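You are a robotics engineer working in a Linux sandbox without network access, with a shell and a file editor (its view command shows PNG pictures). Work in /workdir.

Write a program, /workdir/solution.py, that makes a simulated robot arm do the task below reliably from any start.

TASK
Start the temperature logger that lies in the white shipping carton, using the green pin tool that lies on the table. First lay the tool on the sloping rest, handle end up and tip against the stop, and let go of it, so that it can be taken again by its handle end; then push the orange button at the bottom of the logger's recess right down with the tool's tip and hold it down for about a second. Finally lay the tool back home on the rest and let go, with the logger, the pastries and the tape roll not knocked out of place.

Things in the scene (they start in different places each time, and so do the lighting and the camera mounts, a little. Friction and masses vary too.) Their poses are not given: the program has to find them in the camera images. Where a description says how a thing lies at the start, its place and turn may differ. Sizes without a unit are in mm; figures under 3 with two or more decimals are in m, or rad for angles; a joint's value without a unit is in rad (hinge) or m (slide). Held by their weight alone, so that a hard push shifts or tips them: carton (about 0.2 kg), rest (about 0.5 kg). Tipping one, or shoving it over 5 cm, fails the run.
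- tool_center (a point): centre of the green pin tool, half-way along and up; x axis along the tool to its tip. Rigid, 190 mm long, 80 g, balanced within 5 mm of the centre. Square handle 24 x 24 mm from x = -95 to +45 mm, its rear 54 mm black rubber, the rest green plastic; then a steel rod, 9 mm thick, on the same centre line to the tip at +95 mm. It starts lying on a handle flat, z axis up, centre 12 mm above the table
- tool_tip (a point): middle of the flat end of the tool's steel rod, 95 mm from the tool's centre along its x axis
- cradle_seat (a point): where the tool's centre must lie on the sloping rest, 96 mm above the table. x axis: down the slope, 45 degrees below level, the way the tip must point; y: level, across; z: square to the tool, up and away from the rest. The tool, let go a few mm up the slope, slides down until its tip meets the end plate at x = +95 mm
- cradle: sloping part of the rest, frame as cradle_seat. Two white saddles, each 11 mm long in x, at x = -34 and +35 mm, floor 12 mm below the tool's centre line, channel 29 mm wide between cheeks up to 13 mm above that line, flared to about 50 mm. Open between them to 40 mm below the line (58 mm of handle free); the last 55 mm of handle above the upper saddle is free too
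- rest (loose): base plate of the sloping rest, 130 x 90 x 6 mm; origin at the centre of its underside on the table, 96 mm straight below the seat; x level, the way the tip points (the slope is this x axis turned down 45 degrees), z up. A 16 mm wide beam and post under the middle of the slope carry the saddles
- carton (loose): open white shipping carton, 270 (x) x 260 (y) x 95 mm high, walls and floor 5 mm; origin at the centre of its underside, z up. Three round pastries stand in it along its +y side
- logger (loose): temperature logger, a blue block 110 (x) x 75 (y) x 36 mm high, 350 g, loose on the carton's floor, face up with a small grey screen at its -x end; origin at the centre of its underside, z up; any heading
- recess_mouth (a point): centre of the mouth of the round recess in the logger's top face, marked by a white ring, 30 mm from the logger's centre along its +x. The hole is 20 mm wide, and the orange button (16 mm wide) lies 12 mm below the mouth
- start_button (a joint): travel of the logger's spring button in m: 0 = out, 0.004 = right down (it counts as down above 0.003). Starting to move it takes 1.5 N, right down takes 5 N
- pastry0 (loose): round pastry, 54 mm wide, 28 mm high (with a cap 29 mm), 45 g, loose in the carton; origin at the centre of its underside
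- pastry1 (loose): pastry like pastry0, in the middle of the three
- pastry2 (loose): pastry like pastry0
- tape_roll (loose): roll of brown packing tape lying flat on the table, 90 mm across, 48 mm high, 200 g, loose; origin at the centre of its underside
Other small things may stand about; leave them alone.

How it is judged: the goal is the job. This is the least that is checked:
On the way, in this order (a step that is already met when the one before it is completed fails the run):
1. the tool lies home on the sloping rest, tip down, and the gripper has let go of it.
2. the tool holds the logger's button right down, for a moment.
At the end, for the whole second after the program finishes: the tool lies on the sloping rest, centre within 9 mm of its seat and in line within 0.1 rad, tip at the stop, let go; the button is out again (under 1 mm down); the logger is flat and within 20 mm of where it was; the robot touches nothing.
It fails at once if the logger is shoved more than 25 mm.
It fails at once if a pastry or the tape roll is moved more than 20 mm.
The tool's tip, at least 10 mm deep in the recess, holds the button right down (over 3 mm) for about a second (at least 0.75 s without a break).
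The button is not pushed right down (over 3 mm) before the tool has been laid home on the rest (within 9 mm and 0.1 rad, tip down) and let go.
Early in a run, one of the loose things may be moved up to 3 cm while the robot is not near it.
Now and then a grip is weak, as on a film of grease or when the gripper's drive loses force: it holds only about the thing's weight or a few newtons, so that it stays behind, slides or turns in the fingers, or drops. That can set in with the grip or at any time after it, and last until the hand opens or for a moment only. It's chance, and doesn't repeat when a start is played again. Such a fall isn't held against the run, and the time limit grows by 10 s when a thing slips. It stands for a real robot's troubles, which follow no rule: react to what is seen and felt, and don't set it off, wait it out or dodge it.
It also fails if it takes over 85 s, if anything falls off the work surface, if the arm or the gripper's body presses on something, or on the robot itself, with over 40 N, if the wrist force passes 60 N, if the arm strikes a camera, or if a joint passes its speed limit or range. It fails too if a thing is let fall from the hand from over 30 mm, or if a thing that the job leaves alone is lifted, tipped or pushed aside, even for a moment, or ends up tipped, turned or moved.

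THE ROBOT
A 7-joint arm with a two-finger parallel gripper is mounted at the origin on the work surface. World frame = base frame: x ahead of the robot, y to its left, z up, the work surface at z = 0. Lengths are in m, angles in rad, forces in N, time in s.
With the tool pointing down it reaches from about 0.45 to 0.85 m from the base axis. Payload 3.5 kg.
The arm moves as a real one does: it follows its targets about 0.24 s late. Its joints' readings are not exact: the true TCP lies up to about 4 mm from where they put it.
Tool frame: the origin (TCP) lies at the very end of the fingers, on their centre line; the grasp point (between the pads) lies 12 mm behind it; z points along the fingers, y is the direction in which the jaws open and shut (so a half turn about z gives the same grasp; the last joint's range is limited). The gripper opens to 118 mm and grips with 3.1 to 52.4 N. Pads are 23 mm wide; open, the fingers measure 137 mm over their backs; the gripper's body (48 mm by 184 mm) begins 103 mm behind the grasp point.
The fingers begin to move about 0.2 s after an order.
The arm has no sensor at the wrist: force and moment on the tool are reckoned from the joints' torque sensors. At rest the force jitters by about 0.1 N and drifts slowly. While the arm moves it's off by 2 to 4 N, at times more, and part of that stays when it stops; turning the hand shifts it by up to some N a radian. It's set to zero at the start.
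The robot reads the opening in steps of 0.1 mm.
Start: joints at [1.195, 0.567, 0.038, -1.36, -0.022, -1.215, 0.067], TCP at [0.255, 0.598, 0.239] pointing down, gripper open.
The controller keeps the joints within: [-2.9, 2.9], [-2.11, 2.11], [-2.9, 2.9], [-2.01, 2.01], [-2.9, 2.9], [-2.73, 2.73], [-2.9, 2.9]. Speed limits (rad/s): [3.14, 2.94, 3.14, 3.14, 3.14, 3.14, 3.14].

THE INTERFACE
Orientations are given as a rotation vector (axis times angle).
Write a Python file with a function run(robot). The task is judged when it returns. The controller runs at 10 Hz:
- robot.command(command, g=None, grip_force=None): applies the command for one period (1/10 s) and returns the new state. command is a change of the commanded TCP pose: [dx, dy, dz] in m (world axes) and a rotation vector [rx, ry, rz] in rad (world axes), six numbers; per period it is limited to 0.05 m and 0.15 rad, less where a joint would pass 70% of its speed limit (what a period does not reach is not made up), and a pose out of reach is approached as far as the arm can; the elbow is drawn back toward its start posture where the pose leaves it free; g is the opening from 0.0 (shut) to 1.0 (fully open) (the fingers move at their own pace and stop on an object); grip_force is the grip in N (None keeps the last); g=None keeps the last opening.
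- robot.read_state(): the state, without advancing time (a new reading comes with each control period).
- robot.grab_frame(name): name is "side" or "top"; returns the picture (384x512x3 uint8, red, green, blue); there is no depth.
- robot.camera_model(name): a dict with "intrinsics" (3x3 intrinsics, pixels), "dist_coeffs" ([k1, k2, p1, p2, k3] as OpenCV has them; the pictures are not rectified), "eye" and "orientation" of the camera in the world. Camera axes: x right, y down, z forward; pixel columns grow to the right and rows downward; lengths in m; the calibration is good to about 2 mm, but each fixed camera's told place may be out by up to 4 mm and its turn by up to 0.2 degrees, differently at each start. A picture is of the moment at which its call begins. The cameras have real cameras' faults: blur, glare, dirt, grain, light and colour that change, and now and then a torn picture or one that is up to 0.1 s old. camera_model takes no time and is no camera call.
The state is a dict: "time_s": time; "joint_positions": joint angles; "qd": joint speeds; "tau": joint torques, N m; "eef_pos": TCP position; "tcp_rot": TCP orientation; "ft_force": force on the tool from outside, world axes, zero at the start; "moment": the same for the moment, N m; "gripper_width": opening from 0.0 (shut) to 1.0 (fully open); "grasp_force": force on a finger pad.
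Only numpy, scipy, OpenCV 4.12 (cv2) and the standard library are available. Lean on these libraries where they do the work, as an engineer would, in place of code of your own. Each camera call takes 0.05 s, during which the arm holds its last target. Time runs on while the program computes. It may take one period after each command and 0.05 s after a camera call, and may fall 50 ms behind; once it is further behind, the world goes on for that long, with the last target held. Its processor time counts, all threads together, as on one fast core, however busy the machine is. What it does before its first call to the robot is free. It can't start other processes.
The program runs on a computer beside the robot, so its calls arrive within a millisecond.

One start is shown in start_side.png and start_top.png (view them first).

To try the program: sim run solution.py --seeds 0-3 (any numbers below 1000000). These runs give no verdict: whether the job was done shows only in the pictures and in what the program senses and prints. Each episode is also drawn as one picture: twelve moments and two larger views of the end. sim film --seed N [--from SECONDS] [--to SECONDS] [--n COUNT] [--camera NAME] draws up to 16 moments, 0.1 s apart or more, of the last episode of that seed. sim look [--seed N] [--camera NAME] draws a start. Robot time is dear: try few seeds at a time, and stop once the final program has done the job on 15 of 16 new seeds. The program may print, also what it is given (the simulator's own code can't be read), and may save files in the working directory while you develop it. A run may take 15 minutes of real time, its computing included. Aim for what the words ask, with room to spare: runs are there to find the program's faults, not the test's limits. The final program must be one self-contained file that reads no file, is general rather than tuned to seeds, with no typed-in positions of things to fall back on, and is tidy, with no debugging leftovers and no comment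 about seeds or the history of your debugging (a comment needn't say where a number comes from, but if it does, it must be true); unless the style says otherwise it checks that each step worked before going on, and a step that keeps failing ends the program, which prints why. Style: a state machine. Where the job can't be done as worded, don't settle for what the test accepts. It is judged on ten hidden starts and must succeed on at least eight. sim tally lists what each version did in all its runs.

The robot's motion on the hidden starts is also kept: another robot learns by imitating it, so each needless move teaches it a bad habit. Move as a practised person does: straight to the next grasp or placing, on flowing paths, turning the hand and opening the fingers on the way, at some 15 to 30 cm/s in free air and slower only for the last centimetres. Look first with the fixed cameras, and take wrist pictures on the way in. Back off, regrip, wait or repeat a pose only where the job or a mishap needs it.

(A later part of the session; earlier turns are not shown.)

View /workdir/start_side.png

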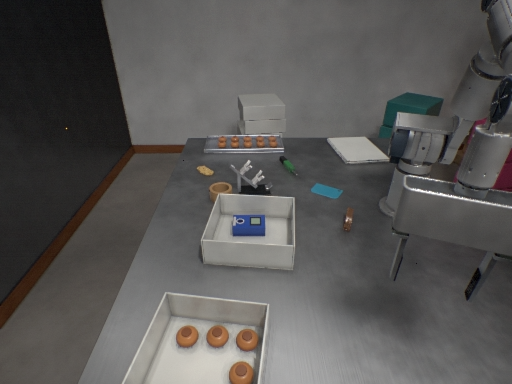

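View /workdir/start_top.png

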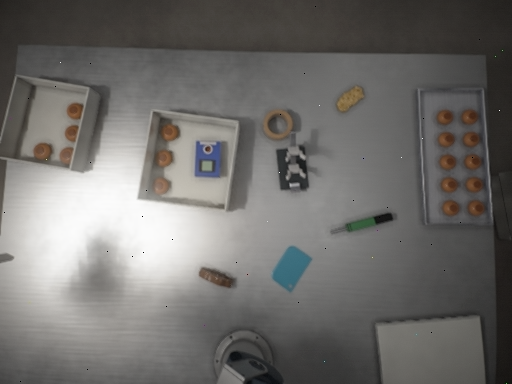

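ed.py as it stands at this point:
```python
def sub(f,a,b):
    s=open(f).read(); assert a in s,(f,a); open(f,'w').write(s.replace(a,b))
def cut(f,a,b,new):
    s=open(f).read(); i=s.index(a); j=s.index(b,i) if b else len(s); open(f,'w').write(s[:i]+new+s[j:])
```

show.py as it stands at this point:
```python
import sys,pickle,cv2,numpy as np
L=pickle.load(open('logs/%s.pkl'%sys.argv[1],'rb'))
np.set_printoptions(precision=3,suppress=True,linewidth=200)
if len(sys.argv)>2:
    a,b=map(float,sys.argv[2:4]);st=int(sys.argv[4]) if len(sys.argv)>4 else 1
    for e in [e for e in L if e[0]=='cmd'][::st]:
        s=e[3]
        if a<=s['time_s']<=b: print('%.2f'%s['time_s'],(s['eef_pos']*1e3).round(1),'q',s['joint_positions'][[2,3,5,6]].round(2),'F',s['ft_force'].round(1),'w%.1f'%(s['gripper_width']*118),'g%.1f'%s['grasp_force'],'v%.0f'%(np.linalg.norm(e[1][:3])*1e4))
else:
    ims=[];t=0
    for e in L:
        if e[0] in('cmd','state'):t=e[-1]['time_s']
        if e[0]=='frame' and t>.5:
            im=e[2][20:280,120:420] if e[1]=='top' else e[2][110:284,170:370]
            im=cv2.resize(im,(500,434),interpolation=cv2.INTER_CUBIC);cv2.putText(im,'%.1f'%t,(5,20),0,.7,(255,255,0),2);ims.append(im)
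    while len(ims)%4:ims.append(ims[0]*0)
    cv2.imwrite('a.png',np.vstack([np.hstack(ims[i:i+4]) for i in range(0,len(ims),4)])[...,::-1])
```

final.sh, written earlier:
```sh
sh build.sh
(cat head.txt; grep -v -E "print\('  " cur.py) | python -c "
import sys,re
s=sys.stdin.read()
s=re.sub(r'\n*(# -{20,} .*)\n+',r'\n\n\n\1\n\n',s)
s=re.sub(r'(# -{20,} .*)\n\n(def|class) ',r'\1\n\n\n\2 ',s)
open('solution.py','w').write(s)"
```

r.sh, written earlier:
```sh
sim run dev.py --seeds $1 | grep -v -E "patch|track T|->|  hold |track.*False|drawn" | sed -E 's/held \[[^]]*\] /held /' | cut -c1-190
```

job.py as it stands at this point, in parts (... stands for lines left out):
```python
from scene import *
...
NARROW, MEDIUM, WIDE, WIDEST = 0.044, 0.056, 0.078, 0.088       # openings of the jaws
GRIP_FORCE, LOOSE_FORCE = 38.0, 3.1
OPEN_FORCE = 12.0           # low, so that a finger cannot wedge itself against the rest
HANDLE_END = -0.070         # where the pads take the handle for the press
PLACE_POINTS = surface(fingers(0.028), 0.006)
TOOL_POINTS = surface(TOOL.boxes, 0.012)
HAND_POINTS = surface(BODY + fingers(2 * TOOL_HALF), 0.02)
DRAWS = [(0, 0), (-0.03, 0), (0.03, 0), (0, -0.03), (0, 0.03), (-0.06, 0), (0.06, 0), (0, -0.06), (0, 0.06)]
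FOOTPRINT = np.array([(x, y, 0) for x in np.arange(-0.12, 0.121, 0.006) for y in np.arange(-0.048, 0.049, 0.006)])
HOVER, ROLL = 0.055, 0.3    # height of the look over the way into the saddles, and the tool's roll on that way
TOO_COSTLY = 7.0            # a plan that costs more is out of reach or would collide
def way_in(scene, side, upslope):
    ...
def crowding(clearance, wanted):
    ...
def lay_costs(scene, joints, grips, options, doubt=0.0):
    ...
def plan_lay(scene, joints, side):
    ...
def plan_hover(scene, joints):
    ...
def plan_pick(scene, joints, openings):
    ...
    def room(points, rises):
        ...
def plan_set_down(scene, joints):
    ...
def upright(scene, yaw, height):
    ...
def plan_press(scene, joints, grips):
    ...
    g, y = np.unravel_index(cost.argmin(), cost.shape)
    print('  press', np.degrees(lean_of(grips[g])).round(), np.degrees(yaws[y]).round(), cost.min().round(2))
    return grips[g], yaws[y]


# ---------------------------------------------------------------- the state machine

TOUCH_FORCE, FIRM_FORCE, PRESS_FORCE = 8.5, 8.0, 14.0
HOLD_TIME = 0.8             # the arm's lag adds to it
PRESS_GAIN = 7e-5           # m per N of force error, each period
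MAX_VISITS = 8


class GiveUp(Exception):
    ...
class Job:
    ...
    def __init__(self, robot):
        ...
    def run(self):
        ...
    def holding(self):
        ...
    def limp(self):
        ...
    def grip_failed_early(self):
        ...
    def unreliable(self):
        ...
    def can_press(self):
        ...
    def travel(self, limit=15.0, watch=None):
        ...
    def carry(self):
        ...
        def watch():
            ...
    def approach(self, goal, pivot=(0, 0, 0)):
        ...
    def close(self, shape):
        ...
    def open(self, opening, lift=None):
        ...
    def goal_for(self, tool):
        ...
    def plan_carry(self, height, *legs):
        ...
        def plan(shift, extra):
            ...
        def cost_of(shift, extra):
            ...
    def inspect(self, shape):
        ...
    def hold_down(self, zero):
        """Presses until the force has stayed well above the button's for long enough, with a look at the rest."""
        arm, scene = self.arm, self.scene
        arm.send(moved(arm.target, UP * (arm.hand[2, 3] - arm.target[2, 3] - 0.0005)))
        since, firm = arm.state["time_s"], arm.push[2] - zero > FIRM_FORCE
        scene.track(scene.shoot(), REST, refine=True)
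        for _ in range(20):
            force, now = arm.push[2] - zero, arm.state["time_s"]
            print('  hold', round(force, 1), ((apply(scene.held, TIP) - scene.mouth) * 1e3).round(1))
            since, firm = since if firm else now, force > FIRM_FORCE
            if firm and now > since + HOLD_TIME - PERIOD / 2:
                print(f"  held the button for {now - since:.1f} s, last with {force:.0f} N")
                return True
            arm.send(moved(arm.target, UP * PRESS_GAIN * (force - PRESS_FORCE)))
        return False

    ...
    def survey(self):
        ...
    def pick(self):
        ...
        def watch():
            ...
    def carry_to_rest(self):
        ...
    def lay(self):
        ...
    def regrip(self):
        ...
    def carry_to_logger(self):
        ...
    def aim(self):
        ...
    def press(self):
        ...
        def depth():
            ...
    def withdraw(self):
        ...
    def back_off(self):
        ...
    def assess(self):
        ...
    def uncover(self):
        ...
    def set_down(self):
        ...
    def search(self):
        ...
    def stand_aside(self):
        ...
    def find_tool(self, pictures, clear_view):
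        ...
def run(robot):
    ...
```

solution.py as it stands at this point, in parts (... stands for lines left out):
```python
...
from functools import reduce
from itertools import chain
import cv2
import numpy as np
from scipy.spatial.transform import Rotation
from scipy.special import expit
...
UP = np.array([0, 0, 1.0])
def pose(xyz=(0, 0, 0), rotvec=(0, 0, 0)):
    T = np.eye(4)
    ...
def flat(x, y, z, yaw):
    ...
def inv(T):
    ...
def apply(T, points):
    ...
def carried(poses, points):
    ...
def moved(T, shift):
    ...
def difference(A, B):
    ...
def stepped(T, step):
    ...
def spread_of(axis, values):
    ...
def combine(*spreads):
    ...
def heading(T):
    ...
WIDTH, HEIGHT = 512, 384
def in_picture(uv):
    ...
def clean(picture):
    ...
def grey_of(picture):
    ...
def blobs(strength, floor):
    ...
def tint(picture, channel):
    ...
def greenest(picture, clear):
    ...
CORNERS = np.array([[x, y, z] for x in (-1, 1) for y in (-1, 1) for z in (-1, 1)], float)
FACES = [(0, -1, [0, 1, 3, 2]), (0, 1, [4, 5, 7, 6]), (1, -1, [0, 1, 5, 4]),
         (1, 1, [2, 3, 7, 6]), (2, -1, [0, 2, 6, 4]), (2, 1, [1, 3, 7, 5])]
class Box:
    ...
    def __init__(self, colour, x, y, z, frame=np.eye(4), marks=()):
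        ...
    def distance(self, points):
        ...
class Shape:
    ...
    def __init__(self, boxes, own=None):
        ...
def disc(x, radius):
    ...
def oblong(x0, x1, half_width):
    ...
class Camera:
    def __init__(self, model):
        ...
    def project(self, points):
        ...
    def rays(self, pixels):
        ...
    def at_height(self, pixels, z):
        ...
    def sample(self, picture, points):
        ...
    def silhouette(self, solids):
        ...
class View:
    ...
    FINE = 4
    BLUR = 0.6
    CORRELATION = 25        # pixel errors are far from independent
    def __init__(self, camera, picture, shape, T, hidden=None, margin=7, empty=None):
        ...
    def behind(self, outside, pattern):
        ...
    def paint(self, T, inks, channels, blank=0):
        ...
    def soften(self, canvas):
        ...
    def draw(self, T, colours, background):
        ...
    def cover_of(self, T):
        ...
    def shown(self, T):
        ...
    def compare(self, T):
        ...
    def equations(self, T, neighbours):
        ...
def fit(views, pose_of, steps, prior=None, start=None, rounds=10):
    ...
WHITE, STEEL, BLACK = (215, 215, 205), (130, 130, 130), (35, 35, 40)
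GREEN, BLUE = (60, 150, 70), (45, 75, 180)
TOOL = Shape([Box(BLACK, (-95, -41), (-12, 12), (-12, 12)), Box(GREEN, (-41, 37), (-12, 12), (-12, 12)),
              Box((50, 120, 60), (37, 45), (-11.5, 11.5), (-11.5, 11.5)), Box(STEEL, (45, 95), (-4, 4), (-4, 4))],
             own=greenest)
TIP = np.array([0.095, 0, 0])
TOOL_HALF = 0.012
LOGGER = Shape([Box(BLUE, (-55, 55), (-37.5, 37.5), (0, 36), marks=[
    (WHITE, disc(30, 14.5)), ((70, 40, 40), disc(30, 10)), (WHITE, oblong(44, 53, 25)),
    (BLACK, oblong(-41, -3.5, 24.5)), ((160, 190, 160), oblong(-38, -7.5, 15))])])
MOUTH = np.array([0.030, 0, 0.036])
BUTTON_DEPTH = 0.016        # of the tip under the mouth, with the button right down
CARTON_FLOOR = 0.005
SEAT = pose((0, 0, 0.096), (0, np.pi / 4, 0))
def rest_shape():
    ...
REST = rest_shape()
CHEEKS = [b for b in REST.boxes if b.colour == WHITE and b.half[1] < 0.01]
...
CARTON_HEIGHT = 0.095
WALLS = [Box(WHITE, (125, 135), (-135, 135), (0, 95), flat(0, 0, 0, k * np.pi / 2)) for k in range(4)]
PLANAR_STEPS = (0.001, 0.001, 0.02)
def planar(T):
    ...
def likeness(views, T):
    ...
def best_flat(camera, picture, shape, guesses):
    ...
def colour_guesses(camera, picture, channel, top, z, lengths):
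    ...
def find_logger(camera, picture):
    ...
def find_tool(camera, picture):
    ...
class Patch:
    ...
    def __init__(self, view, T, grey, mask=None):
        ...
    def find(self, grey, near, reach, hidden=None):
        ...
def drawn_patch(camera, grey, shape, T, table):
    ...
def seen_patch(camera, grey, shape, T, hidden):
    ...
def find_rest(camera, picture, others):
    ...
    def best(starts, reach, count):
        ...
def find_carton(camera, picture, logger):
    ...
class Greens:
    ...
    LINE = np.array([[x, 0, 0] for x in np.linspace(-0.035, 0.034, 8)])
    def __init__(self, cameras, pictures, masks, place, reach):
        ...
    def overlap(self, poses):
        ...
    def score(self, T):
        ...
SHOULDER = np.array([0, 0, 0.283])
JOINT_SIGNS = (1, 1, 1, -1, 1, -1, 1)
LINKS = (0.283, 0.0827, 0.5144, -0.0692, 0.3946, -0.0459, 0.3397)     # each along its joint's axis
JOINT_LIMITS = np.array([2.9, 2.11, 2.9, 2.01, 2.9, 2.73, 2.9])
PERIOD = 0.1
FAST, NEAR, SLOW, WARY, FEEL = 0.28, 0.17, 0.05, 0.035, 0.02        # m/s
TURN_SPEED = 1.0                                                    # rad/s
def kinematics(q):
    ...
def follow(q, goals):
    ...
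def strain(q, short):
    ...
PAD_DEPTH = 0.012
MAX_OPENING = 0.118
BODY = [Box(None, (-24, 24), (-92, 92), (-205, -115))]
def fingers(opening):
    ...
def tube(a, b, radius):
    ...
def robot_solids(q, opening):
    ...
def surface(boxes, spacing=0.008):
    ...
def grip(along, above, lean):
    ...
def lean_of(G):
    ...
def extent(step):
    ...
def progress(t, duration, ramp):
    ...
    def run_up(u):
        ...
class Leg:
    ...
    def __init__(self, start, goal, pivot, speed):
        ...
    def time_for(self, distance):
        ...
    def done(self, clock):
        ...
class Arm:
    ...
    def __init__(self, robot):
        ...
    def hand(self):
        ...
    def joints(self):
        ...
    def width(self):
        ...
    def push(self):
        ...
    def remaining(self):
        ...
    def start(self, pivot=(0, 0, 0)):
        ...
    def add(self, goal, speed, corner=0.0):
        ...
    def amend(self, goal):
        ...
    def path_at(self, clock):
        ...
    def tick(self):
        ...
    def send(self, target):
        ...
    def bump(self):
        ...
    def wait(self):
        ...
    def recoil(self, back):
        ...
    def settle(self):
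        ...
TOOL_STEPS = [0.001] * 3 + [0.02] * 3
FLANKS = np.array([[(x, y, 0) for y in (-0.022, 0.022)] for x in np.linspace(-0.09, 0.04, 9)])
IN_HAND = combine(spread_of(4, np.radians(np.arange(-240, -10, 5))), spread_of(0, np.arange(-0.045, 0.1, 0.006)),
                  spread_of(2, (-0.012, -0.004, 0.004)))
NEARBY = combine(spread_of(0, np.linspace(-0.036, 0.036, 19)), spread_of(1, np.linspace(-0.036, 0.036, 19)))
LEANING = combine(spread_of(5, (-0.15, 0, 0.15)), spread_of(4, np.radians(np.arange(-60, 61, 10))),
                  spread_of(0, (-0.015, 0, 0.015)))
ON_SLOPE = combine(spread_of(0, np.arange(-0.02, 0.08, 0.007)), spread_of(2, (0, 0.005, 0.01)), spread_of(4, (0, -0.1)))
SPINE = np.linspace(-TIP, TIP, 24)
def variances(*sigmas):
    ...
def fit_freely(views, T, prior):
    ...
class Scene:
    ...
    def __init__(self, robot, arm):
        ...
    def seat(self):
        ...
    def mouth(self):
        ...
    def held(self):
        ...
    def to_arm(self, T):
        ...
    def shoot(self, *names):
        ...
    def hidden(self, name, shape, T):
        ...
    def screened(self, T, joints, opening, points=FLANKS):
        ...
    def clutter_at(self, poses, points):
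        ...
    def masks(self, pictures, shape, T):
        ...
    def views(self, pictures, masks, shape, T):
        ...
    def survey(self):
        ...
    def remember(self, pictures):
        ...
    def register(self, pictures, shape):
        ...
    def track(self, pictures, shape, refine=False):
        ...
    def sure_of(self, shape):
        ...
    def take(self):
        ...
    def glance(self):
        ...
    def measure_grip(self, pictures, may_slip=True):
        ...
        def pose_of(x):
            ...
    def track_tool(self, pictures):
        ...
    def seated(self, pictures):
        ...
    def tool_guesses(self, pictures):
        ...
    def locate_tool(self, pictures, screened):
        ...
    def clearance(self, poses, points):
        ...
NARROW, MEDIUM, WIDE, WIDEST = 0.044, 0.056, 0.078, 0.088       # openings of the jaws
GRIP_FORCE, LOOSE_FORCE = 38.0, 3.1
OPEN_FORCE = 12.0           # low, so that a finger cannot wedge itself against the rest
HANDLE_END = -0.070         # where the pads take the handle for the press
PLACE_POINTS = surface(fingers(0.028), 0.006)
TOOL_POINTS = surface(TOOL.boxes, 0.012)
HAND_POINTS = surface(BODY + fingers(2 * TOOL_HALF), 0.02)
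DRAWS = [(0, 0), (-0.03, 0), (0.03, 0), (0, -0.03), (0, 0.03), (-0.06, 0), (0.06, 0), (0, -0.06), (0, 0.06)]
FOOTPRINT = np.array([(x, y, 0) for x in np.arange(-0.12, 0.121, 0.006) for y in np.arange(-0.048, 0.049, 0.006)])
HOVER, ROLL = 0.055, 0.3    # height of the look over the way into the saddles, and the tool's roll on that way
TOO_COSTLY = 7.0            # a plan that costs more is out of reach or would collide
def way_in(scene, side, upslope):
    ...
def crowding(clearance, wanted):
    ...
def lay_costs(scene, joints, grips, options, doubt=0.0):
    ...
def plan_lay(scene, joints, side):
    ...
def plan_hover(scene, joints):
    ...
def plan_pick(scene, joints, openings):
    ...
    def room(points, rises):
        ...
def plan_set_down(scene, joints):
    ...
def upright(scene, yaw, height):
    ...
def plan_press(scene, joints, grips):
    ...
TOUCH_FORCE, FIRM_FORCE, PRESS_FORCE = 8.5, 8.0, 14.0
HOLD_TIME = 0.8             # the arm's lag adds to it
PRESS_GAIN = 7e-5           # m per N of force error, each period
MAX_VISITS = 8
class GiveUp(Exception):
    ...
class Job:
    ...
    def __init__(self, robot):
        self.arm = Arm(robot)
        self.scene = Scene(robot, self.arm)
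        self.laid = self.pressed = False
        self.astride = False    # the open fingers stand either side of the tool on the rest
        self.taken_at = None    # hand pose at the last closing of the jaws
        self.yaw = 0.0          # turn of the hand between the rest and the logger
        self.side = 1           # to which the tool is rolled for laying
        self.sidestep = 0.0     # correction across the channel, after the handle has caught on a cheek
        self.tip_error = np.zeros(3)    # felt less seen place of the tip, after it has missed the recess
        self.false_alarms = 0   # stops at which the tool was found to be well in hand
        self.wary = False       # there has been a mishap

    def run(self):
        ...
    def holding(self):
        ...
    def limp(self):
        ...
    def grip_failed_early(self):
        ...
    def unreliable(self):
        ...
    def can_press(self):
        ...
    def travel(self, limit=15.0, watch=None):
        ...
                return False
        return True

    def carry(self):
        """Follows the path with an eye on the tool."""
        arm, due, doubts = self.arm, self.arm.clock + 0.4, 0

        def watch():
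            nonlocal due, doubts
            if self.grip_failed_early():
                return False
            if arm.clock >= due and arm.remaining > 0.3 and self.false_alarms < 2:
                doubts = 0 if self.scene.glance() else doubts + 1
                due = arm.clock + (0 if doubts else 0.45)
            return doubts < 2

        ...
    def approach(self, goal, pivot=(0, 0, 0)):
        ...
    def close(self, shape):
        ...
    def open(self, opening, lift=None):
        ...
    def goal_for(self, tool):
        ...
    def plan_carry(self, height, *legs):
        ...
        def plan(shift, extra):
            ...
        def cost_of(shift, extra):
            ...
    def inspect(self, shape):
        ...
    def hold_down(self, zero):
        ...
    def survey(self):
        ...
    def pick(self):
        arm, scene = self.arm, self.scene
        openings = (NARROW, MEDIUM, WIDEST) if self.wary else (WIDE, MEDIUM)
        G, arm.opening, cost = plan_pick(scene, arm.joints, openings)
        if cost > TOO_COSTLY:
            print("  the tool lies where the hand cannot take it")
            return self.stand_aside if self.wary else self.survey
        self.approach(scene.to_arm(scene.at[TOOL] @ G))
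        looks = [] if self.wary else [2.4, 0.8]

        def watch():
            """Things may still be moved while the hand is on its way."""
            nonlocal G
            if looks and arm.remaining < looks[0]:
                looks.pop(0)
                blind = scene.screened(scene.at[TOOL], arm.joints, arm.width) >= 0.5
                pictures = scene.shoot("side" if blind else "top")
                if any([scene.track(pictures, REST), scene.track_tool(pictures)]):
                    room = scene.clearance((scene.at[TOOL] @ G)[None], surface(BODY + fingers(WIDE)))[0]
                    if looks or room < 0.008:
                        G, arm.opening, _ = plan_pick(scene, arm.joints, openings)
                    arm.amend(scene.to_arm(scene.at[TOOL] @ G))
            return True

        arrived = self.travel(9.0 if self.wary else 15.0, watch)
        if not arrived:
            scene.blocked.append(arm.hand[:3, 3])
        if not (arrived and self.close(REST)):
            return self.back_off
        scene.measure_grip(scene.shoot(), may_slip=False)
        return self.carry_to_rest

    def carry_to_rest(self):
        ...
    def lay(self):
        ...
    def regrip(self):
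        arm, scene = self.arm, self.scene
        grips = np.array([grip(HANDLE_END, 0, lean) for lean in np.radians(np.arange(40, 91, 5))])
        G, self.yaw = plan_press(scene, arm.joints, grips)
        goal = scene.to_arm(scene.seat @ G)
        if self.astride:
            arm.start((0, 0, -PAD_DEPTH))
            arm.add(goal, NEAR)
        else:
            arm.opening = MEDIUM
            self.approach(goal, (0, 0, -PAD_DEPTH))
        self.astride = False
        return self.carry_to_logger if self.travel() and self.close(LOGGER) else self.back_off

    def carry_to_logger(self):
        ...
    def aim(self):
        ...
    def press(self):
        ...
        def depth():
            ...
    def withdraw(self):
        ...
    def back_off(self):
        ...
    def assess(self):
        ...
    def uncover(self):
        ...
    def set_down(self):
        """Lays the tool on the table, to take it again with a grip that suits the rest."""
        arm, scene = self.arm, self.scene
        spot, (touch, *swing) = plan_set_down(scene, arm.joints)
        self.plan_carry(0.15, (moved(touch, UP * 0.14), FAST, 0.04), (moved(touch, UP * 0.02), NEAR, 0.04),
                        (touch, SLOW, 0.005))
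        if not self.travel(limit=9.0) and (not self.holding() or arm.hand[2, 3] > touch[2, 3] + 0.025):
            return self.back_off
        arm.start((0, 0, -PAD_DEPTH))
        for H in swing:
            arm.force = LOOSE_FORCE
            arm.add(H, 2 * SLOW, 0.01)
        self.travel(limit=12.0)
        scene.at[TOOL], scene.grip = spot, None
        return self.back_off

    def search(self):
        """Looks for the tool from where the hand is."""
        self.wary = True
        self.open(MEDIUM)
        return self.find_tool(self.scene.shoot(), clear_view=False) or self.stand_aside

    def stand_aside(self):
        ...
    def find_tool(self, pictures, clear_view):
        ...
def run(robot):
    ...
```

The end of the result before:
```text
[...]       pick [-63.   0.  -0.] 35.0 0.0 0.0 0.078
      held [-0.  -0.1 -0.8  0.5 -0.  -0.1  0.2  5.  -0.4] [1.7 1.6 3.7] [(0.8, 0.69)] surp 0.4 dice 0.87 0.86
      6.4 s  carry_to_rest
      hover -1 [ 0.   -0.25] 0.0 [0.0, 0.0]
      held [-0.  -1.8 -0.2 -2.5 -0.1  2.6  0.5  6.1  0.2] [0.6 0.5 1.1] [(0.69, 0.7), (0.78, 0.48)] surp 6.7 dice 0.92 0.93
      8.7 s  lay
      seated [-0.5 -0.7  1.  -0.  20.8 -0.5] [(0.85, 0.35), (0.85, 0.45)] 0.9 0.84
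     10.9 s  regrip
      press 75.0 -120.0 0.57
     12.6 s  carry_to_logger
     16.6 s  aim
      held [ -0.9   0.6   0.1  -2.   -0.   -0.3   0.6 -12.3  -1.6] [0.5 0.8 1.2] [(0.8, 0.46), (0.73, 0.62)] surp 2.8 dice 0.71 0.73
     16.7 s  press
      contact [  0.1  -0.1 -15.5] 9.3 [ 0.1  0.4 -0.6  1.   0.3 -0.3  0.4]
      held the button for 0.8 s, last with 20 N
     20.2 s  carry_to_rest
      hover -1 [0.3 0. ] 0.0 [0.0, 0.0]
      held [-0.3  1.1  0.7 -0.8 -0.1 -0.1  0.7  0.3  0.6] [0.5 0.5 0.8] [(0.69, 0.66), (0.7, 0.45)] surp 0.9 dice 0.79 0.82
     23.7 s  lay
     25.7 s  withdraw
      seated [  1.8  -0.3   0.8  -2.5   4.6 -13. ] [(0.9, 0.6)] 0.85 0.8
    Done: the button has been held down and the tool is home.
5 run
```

```bash
cd /workdir; export OPENBLAS_NUM_THREADS=1; python - <<'E'
from ed import *
cut('job.py',"        self.plan_carry(0.15, (moved(touch","        if not self.travel(limit=9.0)","""        tool = scene.held
        between = np.array([stepped(tool, difference(spot, tool) * share) for share in (0.33, 0.67)])
        hop = (tool[2, 3] < 0.02 and scene.clutter_at(between, FOOTPRINT).max() < 8
               and scene.clearance(between, FOOTPRINT).min() > 0.015)
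        if hop:
            self.plan_carry(0.035, (moved(touch, UP * 0.023), NEAR, 0.012), (touch, SLOW, 0.008))
        else:
            self.plan_carry(0.15, (moved(touch, UP * 0.14), FAST, 0.04), (moved(touch, UP * 0.02), NEAR, 0.04),
                            (touch, SLOW, 0.005))
""")
cut('job.py',"        arm.start((0, 0, -PAD_DEPTH))\n        for H in swing","    def search","""        scene.at[TOOL] = spot
        if not swing and not scene.slips and arm.hand[2, 3] < touch[2, 3] + 0.008:
            self.astride = self.open(MEDIUM)
            return self.pick if self.astride else self.back_off
        arm.start((0, 0, -PAD_DEPTH))
        for H in swing:
            arm.force = LOOSE_FORCE
            arm.add(H, 2 * SLOW, 0.01)
        self.travel(limit=12.0)
        scene.grip = None
        return self.back_off

""")
cut('job.py',"        openings = (NARROW, MEDIUM, WIDEST) if","        def watch():\n            \"\"\"Things","""        astride, self.astride = self.astride, False
        openings = (MEDIUM,) if astride else (NARROW, MEDIUM, WIDEST) if self.wary else (WIDE, MEDIUM)
        G, arm.opening, cost = plan_pick(scene, arm.joints, openings)
        if cost > TOO_COSTLY:
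            print("  the tool lies where the hand cannot take it")
            return self.survey if self.taken_at is None and not self.wary else self.stand_aside
        goal = scene.to_arm(scene.at[TOOL] @ G)
        if astride:
            arm.start((0, 0, -PAD_DEPTH))
            arm.add(moved(goal, UP * 0.012), NEAR)
            arm.add(goal, SLOW, 0.006)
        else:
            self.approach(goal)
        looks = [] if self.wary or astride else [2.4, 0.8]

""")
sub('job.py',"either side of the tool on the rest","either side of the tool, having just laid it down")
E
sh final.sh; awk 'length>120' solution.py; sh r.sh 115,117; python show.py 36793 6.8 12 
```

```text
seed 115: ran (33.18 s, 2.53 s of it while the program computed)
  peaks (forces smoothed over 0.04 s; joint_speed as a share of its limit): {'wrist_N': 29.43, 'joint_speed': 0.47}
  printed:
    id 36793 []
      0.0 s  survey
      0.2 s  pick
      pick [10.  0. -4.] 15.0 0.0 218.51 0.078
      track R ['top'] [ -7.5 -15.3] 0.002 True
      pick [10.  0. -4.] 15.0 0.0 214.56 0.078
      held [ 0.  -0.8 -0.2  0.6  0.  -0.  -0.2 -0.5  0. ] [2.2 2.6 3.8] [(0.86, 0.48)] surp 0.1 dice 0.77 0.74
      6.8 s  carry_to_rest
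      hover 1 [-0.3  -0.25] 0.0 [265.26, 207.52]
      6.8 s  set_down
      spot [-0.09  0.03  0.5 ] 0.56
      9.2 s  pick
      pick [-60.   0.   3.] 60.0 0.09 0.01 0.056
      held [-0.9  2.1  0.4 -2.6 -0.1 -0.1  0.1  0.6 -0.7] [1.  0.5 3.8] [(0.69, 0.28), (0.81, 0.78)] surp 1.0 dice 0.93 0.84
     11.2 s  carry_to_rest
      hover 1 [-0.15  0.  ] 0.0 [0.15, 0.02]
      held [-0.6 -3.3 -1.5 -0.5  0.  -0.9 -0.   7.8 -0.5] [0.8 0.6 1.3] [(0.83, 0.75), (0.69, 0.41)] surp 5.7 dice 0.92 0.91
     14.1 s  lay
      seated [ 2.   0.6  1.  -0.4  0.9  3. ] [(0.87, 0.35)] 0.71 0.72
     16.3 s  regrip
      press 80.0 -100.0 0.48
     17.6 s  carry_to_logger
     21.3 s  aim
      held [-0.4 -2.6  0.3  3.1 -0.  -2.2 -0.2 28.7  0.5] [0.5 1.  1.4] [(0.79, 0.77), (0.71, 0.68)] surp 37.8 dice 0.74 0.76
      the tool has shifted in the fingers
      held [ 0.  -0.1  0.3  1.7 -0.  -0.2 -0.7 13.7 -0.9] [0.5 0.9 1. ] [(0.79, 0.77), (0.72, 0.68)] surp 0.6 dice 0.78 0.77
     21.7 s  press
      contact [  0.7   0.  -15.5] 16.2 [ 0.1  0.4  1.  -0.6  0.4  0.1  0.3]
      held the button for 0.9 s, last with 9 N
     25.2 s  carry_to_rest
      hover -1 [0.3 0. ] 0.0 [0.0, 0.0]
      held [  0.8   0.2  -1.3  -2.1  -0.   -2.3  -0.7 -16.6   1. ] [0.7 0.7 0.9] [(0.88, 0.64), (0.74, 0.44)] surp 23.3 dice 0.88 0.91
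      held [ 0.2  0.2  0.2  1.4 -0.  -1.   0.6 18.6  0.2] [0.7 0.7 0.9] [(0.92, 0.63), (0.68, 0.43)] surp 0.8 dice 0.91 0.91
     28.7 s  lay
     30.8 s  withdraw
      seated [ 3.2 -0.2  0.6 -1.9 -8.  -3.7] [(0.85, 0.51)] 0.88 0.83
    Done: the button has been held down and the tool is home.
seed 117: ran (33.24 s, 1.89 s of it while the program computed)
  peaks (forces smoothed over 0.04 s; joint_speed as a share of its limit): {'wrist_N': 34.61, 'joint_speed': 0.4}
  printed:
    id 60519 []
      0.0 s  survey
      0.2 s  pick
      pick [10.  0. -4.] 15.0 0.0 173.58 0.078
      track R ['side'] [ -2.7 -16.1] 0.023 True
      held [-0.6  0.6 -1.6 -1.8  0.  -0.2 -0.5 -2.7 -0.1] [1.5 1.  3.6] [(0.71, 0.73)] surp 0.7 dice 0.85 0.9
      6.5 s  carry_to_rest
      hover 1 [-0.3  -0.25] 0.0 [247.44, 166.81]
      6.5 s  set_down
      spot [-0.06  0.    0.5 ] 0.43
      8.8 s  pick
      pick [-60.   0.   2.] 55.0 0.0 0.03 0.056
      held [-2.7  2.9 -0.7 -3.  -0.2 -0.6  0.9 -0.9  0.1] [0.8 0.5 3.7] [(0.65, 0.69), (0.8, 0.74)] surp 8.1 dice 0.85 0.95
     10.7 s  carry_to_rest
      hover 1 [0.3 0. ] 0.0 [0.32, 0.05]
      held [ 0.7 -2.4  3.1 -0.7 -0.  -0.9  0.9  8.6  1.6] [0.7 0.6 1.4] [(0.61, 0.62), (0.88, 0.48)] surp 3.6 dice 0.85 0.86
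     14.1 s  lay
      seated [ 1.5 -0.1  1.4 -0.2  1.4  1.3] [(0.83, 0.23)] 0.8 0.81
     16.3 s  regrip
      press 70.0 -120.0 0.65
     17.5 s  carry_to_logger
     21.6 s  aim
      held [-0.7  1.3 -0.7  1.3  0.2  2.3 -0.3 -0.   0.2] [0.6 1.  1.4] [(0.76, 0.71), (0.68, 0.52)] surp 6.7 dice 0.71 0.72
     21.7 s  press
      contact [ -0.   -0.5 -16.9] 9.0 [-1.1 -0.5 -0.1 -0.4  0.2  0.8  0.1]
      held the button for 0.8 s, last with 15 N
     25.1 s  carry_to_rest
      hover -1 [0. 0.] 0.0 [0.0, 0.0]
      held [  3.6  -1.2   0.9  -2.5  -0.    0.7  -0.9 -12.3   0.6] [0.6 0.5 1. ] [(0.8, 0.62), (0.84, 0.55)] surp 10.9 dice 0.87 0.86
     28.7 s  lay
     30.8 s  withdraw
      seated [-1.6 -0.9  1.4 -2.  -5.3  1.6] [(0.55, 0.39), (0.88, 0.72)] 0.89 0.86
    Done: the button has been held down and the tool is home.
2 run
7.25 [ 515.7 -378.     8.3] q [-0.07 -1.28 -1.16 -0.13] F [ 2.4  6.7 23. ] w23.9 g38.0 v117
7.35 [ 515.9 -377.9    8.9] q [-0.07 -1.28 -1.16 -0.13] F [ 3.4  3.6 -1.6] w23.9 g38.0 v111
7.45 [ 515.9 -377.8   15. ] q [-0.07 -1.28 -1.17 -0.13] F [4.5 2.5 0.1] w23.9 g38.0 v42
7.55 [ 514.6 -378.    23.7] q [-0.06 -1.29 -1.17 -0.13] F [ 5.6  2.3 -0.6] w23.9 g38.0 v94
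7.65 [ 508.5 -375.7   29. ] q [-0.06 -1.31 -1.17 -0.15] F [6.2 2.4 0.1] w23.9 g38.0 v139
7.75 [ 499.6 -373.3   30.7] q [-0.05 -1.34 -1.15 -0.19] F [5.7 2.  0.2] w23.9 g38.0 v155
7.85 [ 487.6 -370.9   31.3] q [-0.05 -1.39 -1.12 -0.24] F [ 4.6  1.9 -0.9] w23.9 g38.0 v162
7.95 [ 473.2 -368.3   31.8] q [-0.05 -1.45 -1.09 -0.29] F [ 6.7  1.8 -1.1] w23.9 g38.0 v158
8.05 [ 458.2 -364.9   32.2] q [-0.04 -1.51 -1.05 -0.35] F [ 6.5 -0.1 -0.6] w23.9 g38.0 v118
8.15 [ 444.6 -361.    32.6] q [-0.04 -1.56 -1.01 -0.4 ] F [ 5.3  0.8 -1.2] w23.9 g38.0 v58
8.25 [ 434.  -357.7   32.8] q [-0.04 -1.6  -0.98 -0.44] F [ 4.9  1.7 -0. ] w23.9 g38.0 v31
8.35 [ 428.  -355.6   31.8] q [-0.04 -1.63 -0.96 -0.46] F [ 3.4  2.3 -0.4] w23.9 g38.0 v47
8.45 [ 426.3 -353.8   28.9] q [-0.04 -1.65 -0.94 -0.48] F [ 5.   2.7 -1. ] w23.9 g38.0 v50
8.55 [ 426.9 -352.8   26.6] q [-0.04 -1.65 -0.93 -0.48] F [ 2.4  0.9 -0. ] w23.9 g38.0 v49
8.65 [ 427.6 -351.8   22.6] q [-0.04 -1.66 -0.92 -0.49] F [2.9 0.9 1.8] w23.9 g38.0 v36
8.75 [ 427.4 -350.7   16.9] q [-0.04 -1.66 -0.91 -0.49] F [4.3 1.6 0.1] w23.9 g38.0 v12
8.85 [ 427.2 -349.9   12.4] q [-0.04 -1.66 -0.9  -0.49] F [3.9 2.8 0.5] w23.9 g38.0 v0
8.95 [ 426.4 -350.5   10.5] q [-0.05 -1.66 -0.9  -0.49] F [4.7 2.3 1.4] w24.0 g12.0 v0
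9.05 [ 425.9 -351.3    9.9] q [-0.05 -1.66 -0.9  -0.49] F [4.7 2.6 1.6] w24.0 g12.0 v0
9.15 [ 425.6 -351.7    9.8] q [-0.05 -1.66 -0.89 -0.49] F [4.6 2.7 1.9] w38.3 g0.0 v0
9.25 [ 425.4 -352.     9.6] q [-0.05 -1.66 -0.89 -0.49] F [4.3 2.4 2. ] w53.4 g0.0 v0
9.35 [ 425.2 -352.1    9.5] q [-0.05 -1.66 -0.89 -0.49] F [4.3 2.2 1.5] w55.7 g0.0 v4
9.45 [ 424.9 -351.9    9. ] q [-0.05 -1.66 -0.89 -0.49] F [3.9 1.3 2.1] w56.0 g0.0 v25
9.55 [ 424.  -350.1    8.4] q [-0.05 -1.66 -0.91 -0.48] F [ 3.3  2.2 -0.5] w56.0 g0.0 v56
9.65 [ 427.1 -349.9    9.4] q [-0.06 -1.62 -0.95 -0.47] F [2.4 2.5 0.9] w56.0 g0.0 v81
9.75 [ 432.1 -350.1   10.6] q [-0.06 -1.56 -1.03 -0.45] F [2.6 2.1 0.8] w56.0 g0.0 v89
9.85 [ 438.7 -350.7   11.7] q [-0.06 -1.48 -1.14 -0.42] F [ 1.9  1.3 -0.1] w56.0 g0.0 v90
9.95 [ 445.2 -352.6   13.7] q [-0.06 -1.38 -1.26 -0.4 ] F [ 2.9  2.8 -0.7] w56.0 g0.0 v91
10.05 [ 453.2 -353.7   15.8] q [-0.05 -1.28 -1.4  -0.38] F [4.  3.6 0.2] w56.0 g0.0 v92
10.15 [ 462.5 -353.6   18. ] q [-0.04 -1.16 -1.54 -0.37] F [ 4.1  1.6 -0.5] w56.0 g0.0 v87
10.25 [ 471.7 -353.7   20.1] q [-0.03 -1.03 -1.68 -0.37] F [5.5 2.2 0.5] w56.0 g0.0 v62
10.35 [ 479.7 -353.2   21.3] q [-0.02 -0.92 -1.81 -0.37] F [ 4.5  3.5 -0.5] w56.0 g0.0 v29
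10.45 [ 485.3 -352.2   21.3] q [-0.01 -0.82 -1.91 -0.38] F [ 3.1  2.7 -0.5] w56.0 g0.0 v41
10.55 [ 488.5 -351.2   20.2] q [-0.   -0.76 -1.97 -0.38] F [ 5.   2.9 -0.1] w56.0 g0.0 v45
10.65 [ 490.1 -350.7   18.6] q [ 0.   -0.73 -2.   -0.38] F [ 6.5  2.8 -2.1] w56.0 g0.0 v18
10.75 [ 491.6 -350.4   17.7] q [ 0.01 -0.71 -2.01 -0.38] F [ 6.   2.8 -0.8] w56.0 g0.0 v1
10.85 [ 492.9 -350.1   17.2] q [ 0.01 -0.7  -2.02 -0.38] F [5.7 3.2 0.1] w56.0 g0.0 v0
11.05 [ 493.9 -349.8   16.7] q [ 0.01 -0.7  -2.02 -0.38] F [ 5.5  2.5 -0.3] w41.7 g0.0 v0
11.15 [ 493.9 -349.7   16.4] q [ 0.01 -0.69 -2.03 -0.38] F [5.4 1.4 0.6] w23.7 g38.0 v0
11.51 [ 493.9 -349.7   16.4] q [ 0.01 -0.69 -2.03 -0.38] F [5.8 2.4 2.3] w23.7 g38.0 v33
11.61 [ 493.9 -349.7   16.5] q [ 0.01 -0.69 -2.03 -0.39] F [5.3 1.8 1.8] w23.7 g38.0 v107
11.71 [ 494.2 -349.4   17.6] q [ 0.01 -0.69 -2.03 -0.39] F [ 5.6  1.8 -2. ] w23.7 g38.0 v196
11.81 [ 495.2 -348.6   27.6] q [ 0.01 -0.7  -2.04 -0.39] F [ 6.3  2.3 -2.5] w23.7 g38.0 v261
11.96 [ 496.1 -348.4   56.5] q [ 0.01 -0.71 -2.06 -0.4 ] F [ 5.   2.3 -2.5] w23.7 g38.0 v400
```

```bash
cd /workdir; export OPENBLAS_NUM_THREADS=1; python - <<'E'
from ed import *
sub('job.py',"TOUCH_FORCE, FIRM_FORCE, PRESS_FORCE = 8.5, 8.0, 14.0","TOUCH_FORCE, FIRM_FORCE, PRESS_FORCES = 8.5, 8.0, (14.0, 21.0)")
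sub('job.py',"(force - PRESS_FORCE)","(force - np.clip(force, *PRESS_FORCES))")
E
sh final.sh; echo "{58495:[(1,1.6,'grease',30)],91587:[(2,3.0,'limp',30)]}" > faults.txt;  sh r.sh 116,118; echo "{}" > faults.txt
```

```text
seed 116: ran (35.66 s, 2.51 s of it while the program computed)
  peaks (forces smoothed over 0.04 s; joint_speed as a share of its limit): {'wrist_N': 29.15, 'joint_speed': 0.45}
  printed:
    id 91587 [(2, 3.0, 'limp', 30)]
      0.0 s  survey
      0.2 s  pick
      pick [-65.   0.  -2.] 25.0 0.0 0.0 0.078
      pick [-65.   0.  -2.] 25.0 0.0 0.0 0.078
      held [ 0.2  0.1  0.2 -1.2 -0.   0.   0.1  0.6 -0.1] [1.9 1.2 3.6] [(0.54, 0.51)] surp 0.1 dice 0.85 0.85
      6.7 s  carry_to_rest
      hover 1 [-0.15 -0.25] 0.0 [3.36, 0.0]
      held [-0.7  0.2  2.5  0.9 -0.1 -0.3  0.4 18.   1.3] [0.7 0.4 0.8] [(0.79, 0.71), (0.77, 0.46)] surp 6.1 dice 0.81 0.84
      9.1 s  lay
      seated [ 1.3 -0.8  1.8  1.1  8.6 32.3] [(0.9, 0.22), (0.9, 0.28)] 0.84 0.86
     11.3 s  regrip
      press 80.0 -120.0 0.58
     13.1 s  carry_to_logger
     17.2 s  aim
      held [-3.8 -0.3  0.6 -0.5  0.  -2.2 -1.3 31.2  0.4] [0.4 0.7 1. ] [(0.77, 0.69), (0.71, 0.69)] surp 25.4 dice 0.71 0.75
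      held [ 0.1  0.1 -0.  -0.8 -0.  -0.2 -0.4 -0.6  0.4] [0.4 0.7 0.8] [(0.76, 0.68), (0.71, 0.68)] surp 0.1 dice 0.73 0.73
     17.5 s  press
      contact [  1.   -0.  -15.3] 8.7 [-0.5  0.2  1.4  1.4  0.4 -0.   1.8]
      the button was not held down firmly
     22.7 s  back_off
     23.1 s  assess
      held [  0.   -0.4   0.3  -6.1  -0.    0.1   0.9 -15.1  -2.2] [0.4 0.6 0.7] [(0.77, 0.65), (0.68, 0.56)] surp 57.5 dice 0.68 0.7
      held [-0.   0.1 -0.3 -0.6 -0.   0.  -0.8 11.2 -1.3] [0.3 0.6 0.7] [(0.76, 0.64), (0.69, 0.55)] surp 0.4 dice 0.72 0.72
     23.9 s  aim
      held [ 0.   0.2 -0.  -0.  -0.  -0.1 -1.5  1.9 -1.3] [0.3 0.6 0.6] [(0.76, 0.64), (0.7, 0.56)] surp 0.2 dice 0.69 0.69
     24.2 s  press
      contact [  0.9  -0.4 -15.8] 9.2 [-1.5 -0.9  0.3  0.2  1.7]
      held the button for 0.8 s, last with 9 N
     27.6 s  carry_to_rest
      hover -1 [0.15 0.  ] 0.0 [0.0, 0.0]
      held [  1.3   0.8   1.7  -0.8   0.    0.3  -0.8 -11.   -0.7] [0.6 0.5 1.1] [(0.77, 0.53), (0.78, 0.45)] surp 5.5 dice 0.92 0.93
     31.2 s  lay
     33.2 s  withdraw
      seated [ 1.3 -1.6  0.8 -0.1 22.9 11.7] [(0.88, 0.42), (0.82, 0.83)] 0.84 0.83
    Done: the button has been held down and the tool is home.
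seed 118: ran (29.52 s, 2.23 s of it while the program computed)
  peaks (forces smoothed over 0.04 s; joint_speed as a share of its limit): {'wrist_N': 30.07, 'joint_speed': 0.43}
  printed:
    id 58495 [(1, 1.6, 'grease', 30)]
      0.0 s  survey
      0.2 s  pick
      pick [-63.   0.  -0.] 35.0 0.0 0.0 0.078
      pick [-63.   0.  -0.] 35.0 0.0 0.0 0.078
      held [-0.3  0.  -0.8  0.2 -0.  -0.1  0.2  5.4 -0.5] [1.7 1.7 3.7] [(0.8, 0.69)] surp 0.4 dice 0.88 0.87
      6.3 s  carry_to_rest
      hover -1 [ 0.   -0.25] 0.0 [0.0, 0.0]
      held [  6.9  -3.2   3.4  -1.8   0.2 -24.1  -4.1 196.6  -2.8] [0.7 0.6 1.4] [(0.79, 0.58), (0.94, 0.33)] surp 1163.5 dice 0.58 0.9
      the tool has shifted in the fingers
      held [-0.4 -0.1 -0.  -0.5  0.  -0.3  0.7 -0.4 -1.4] [0.6 0.5 1. ] [(0.8, 0.57), (0.93, 0.33)] surp 0.5 dice 0.92 0.91
      9.0 s  carry_to_rest
      hover -1 [0.15 0.  ] 0.0 [0.0, 0.0]
      held [-0.1 -0.2 -0.   0.5 -0.1  0.   1.5  3.4  0.4] [0.5 0.4 0.7] [(0.72, 0.66), (0.82, 0.48)] surp 0.5 dice 0.85 0.86
     10.4 s  lay
      seated [-2.7 -0.8  0.8 -0.5 12.   0.7] [(0.82, 0.35), (0.9, 0.29)] 0.85 0.81
     12.6 s  regrip
      press 75.0 -120.0 0.57
     13.9 s  carry_to_logger
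     17.9 s  aim
      held [ -1.1   0.   -0.5  -4.1  -0.1  -0.4  -0.6 -21.9  -2.4] [0.5 0.8 1.2] [(0.76, 0.45), (0.75, 0.62)] surp 8.0 dice 0.72 0.73
     18.1 s  press
      contact [  0.1  -0.3 -14.9] 11.8 [ 0.6  0.1  1.  -0.1  1.5 -0.3]
      held the button for 0.8 s, last with 27 N
     21.6 s  carry_to_rest
      hover -1 [0.3 0. ] 0.0 [0.0, 0.0]
      held [ 0.5  0.6  0.4  0.4 -0.1  0.8  0.5  7.2 -0.2] [0.5 0.5 0.8] [(0.71, 0.65), (0.67, 0.45)] surp 2.4 dice 0.83 0.84
     25.0 s  lay
     27.0 s  withdraw
      seated [ 1.2  0.5  0.  -1.1 15.3 -1.5] [(0.91, 0.6)] 0.87 0.8
    Done: the button has been held down and the tool is home.
2 run
```

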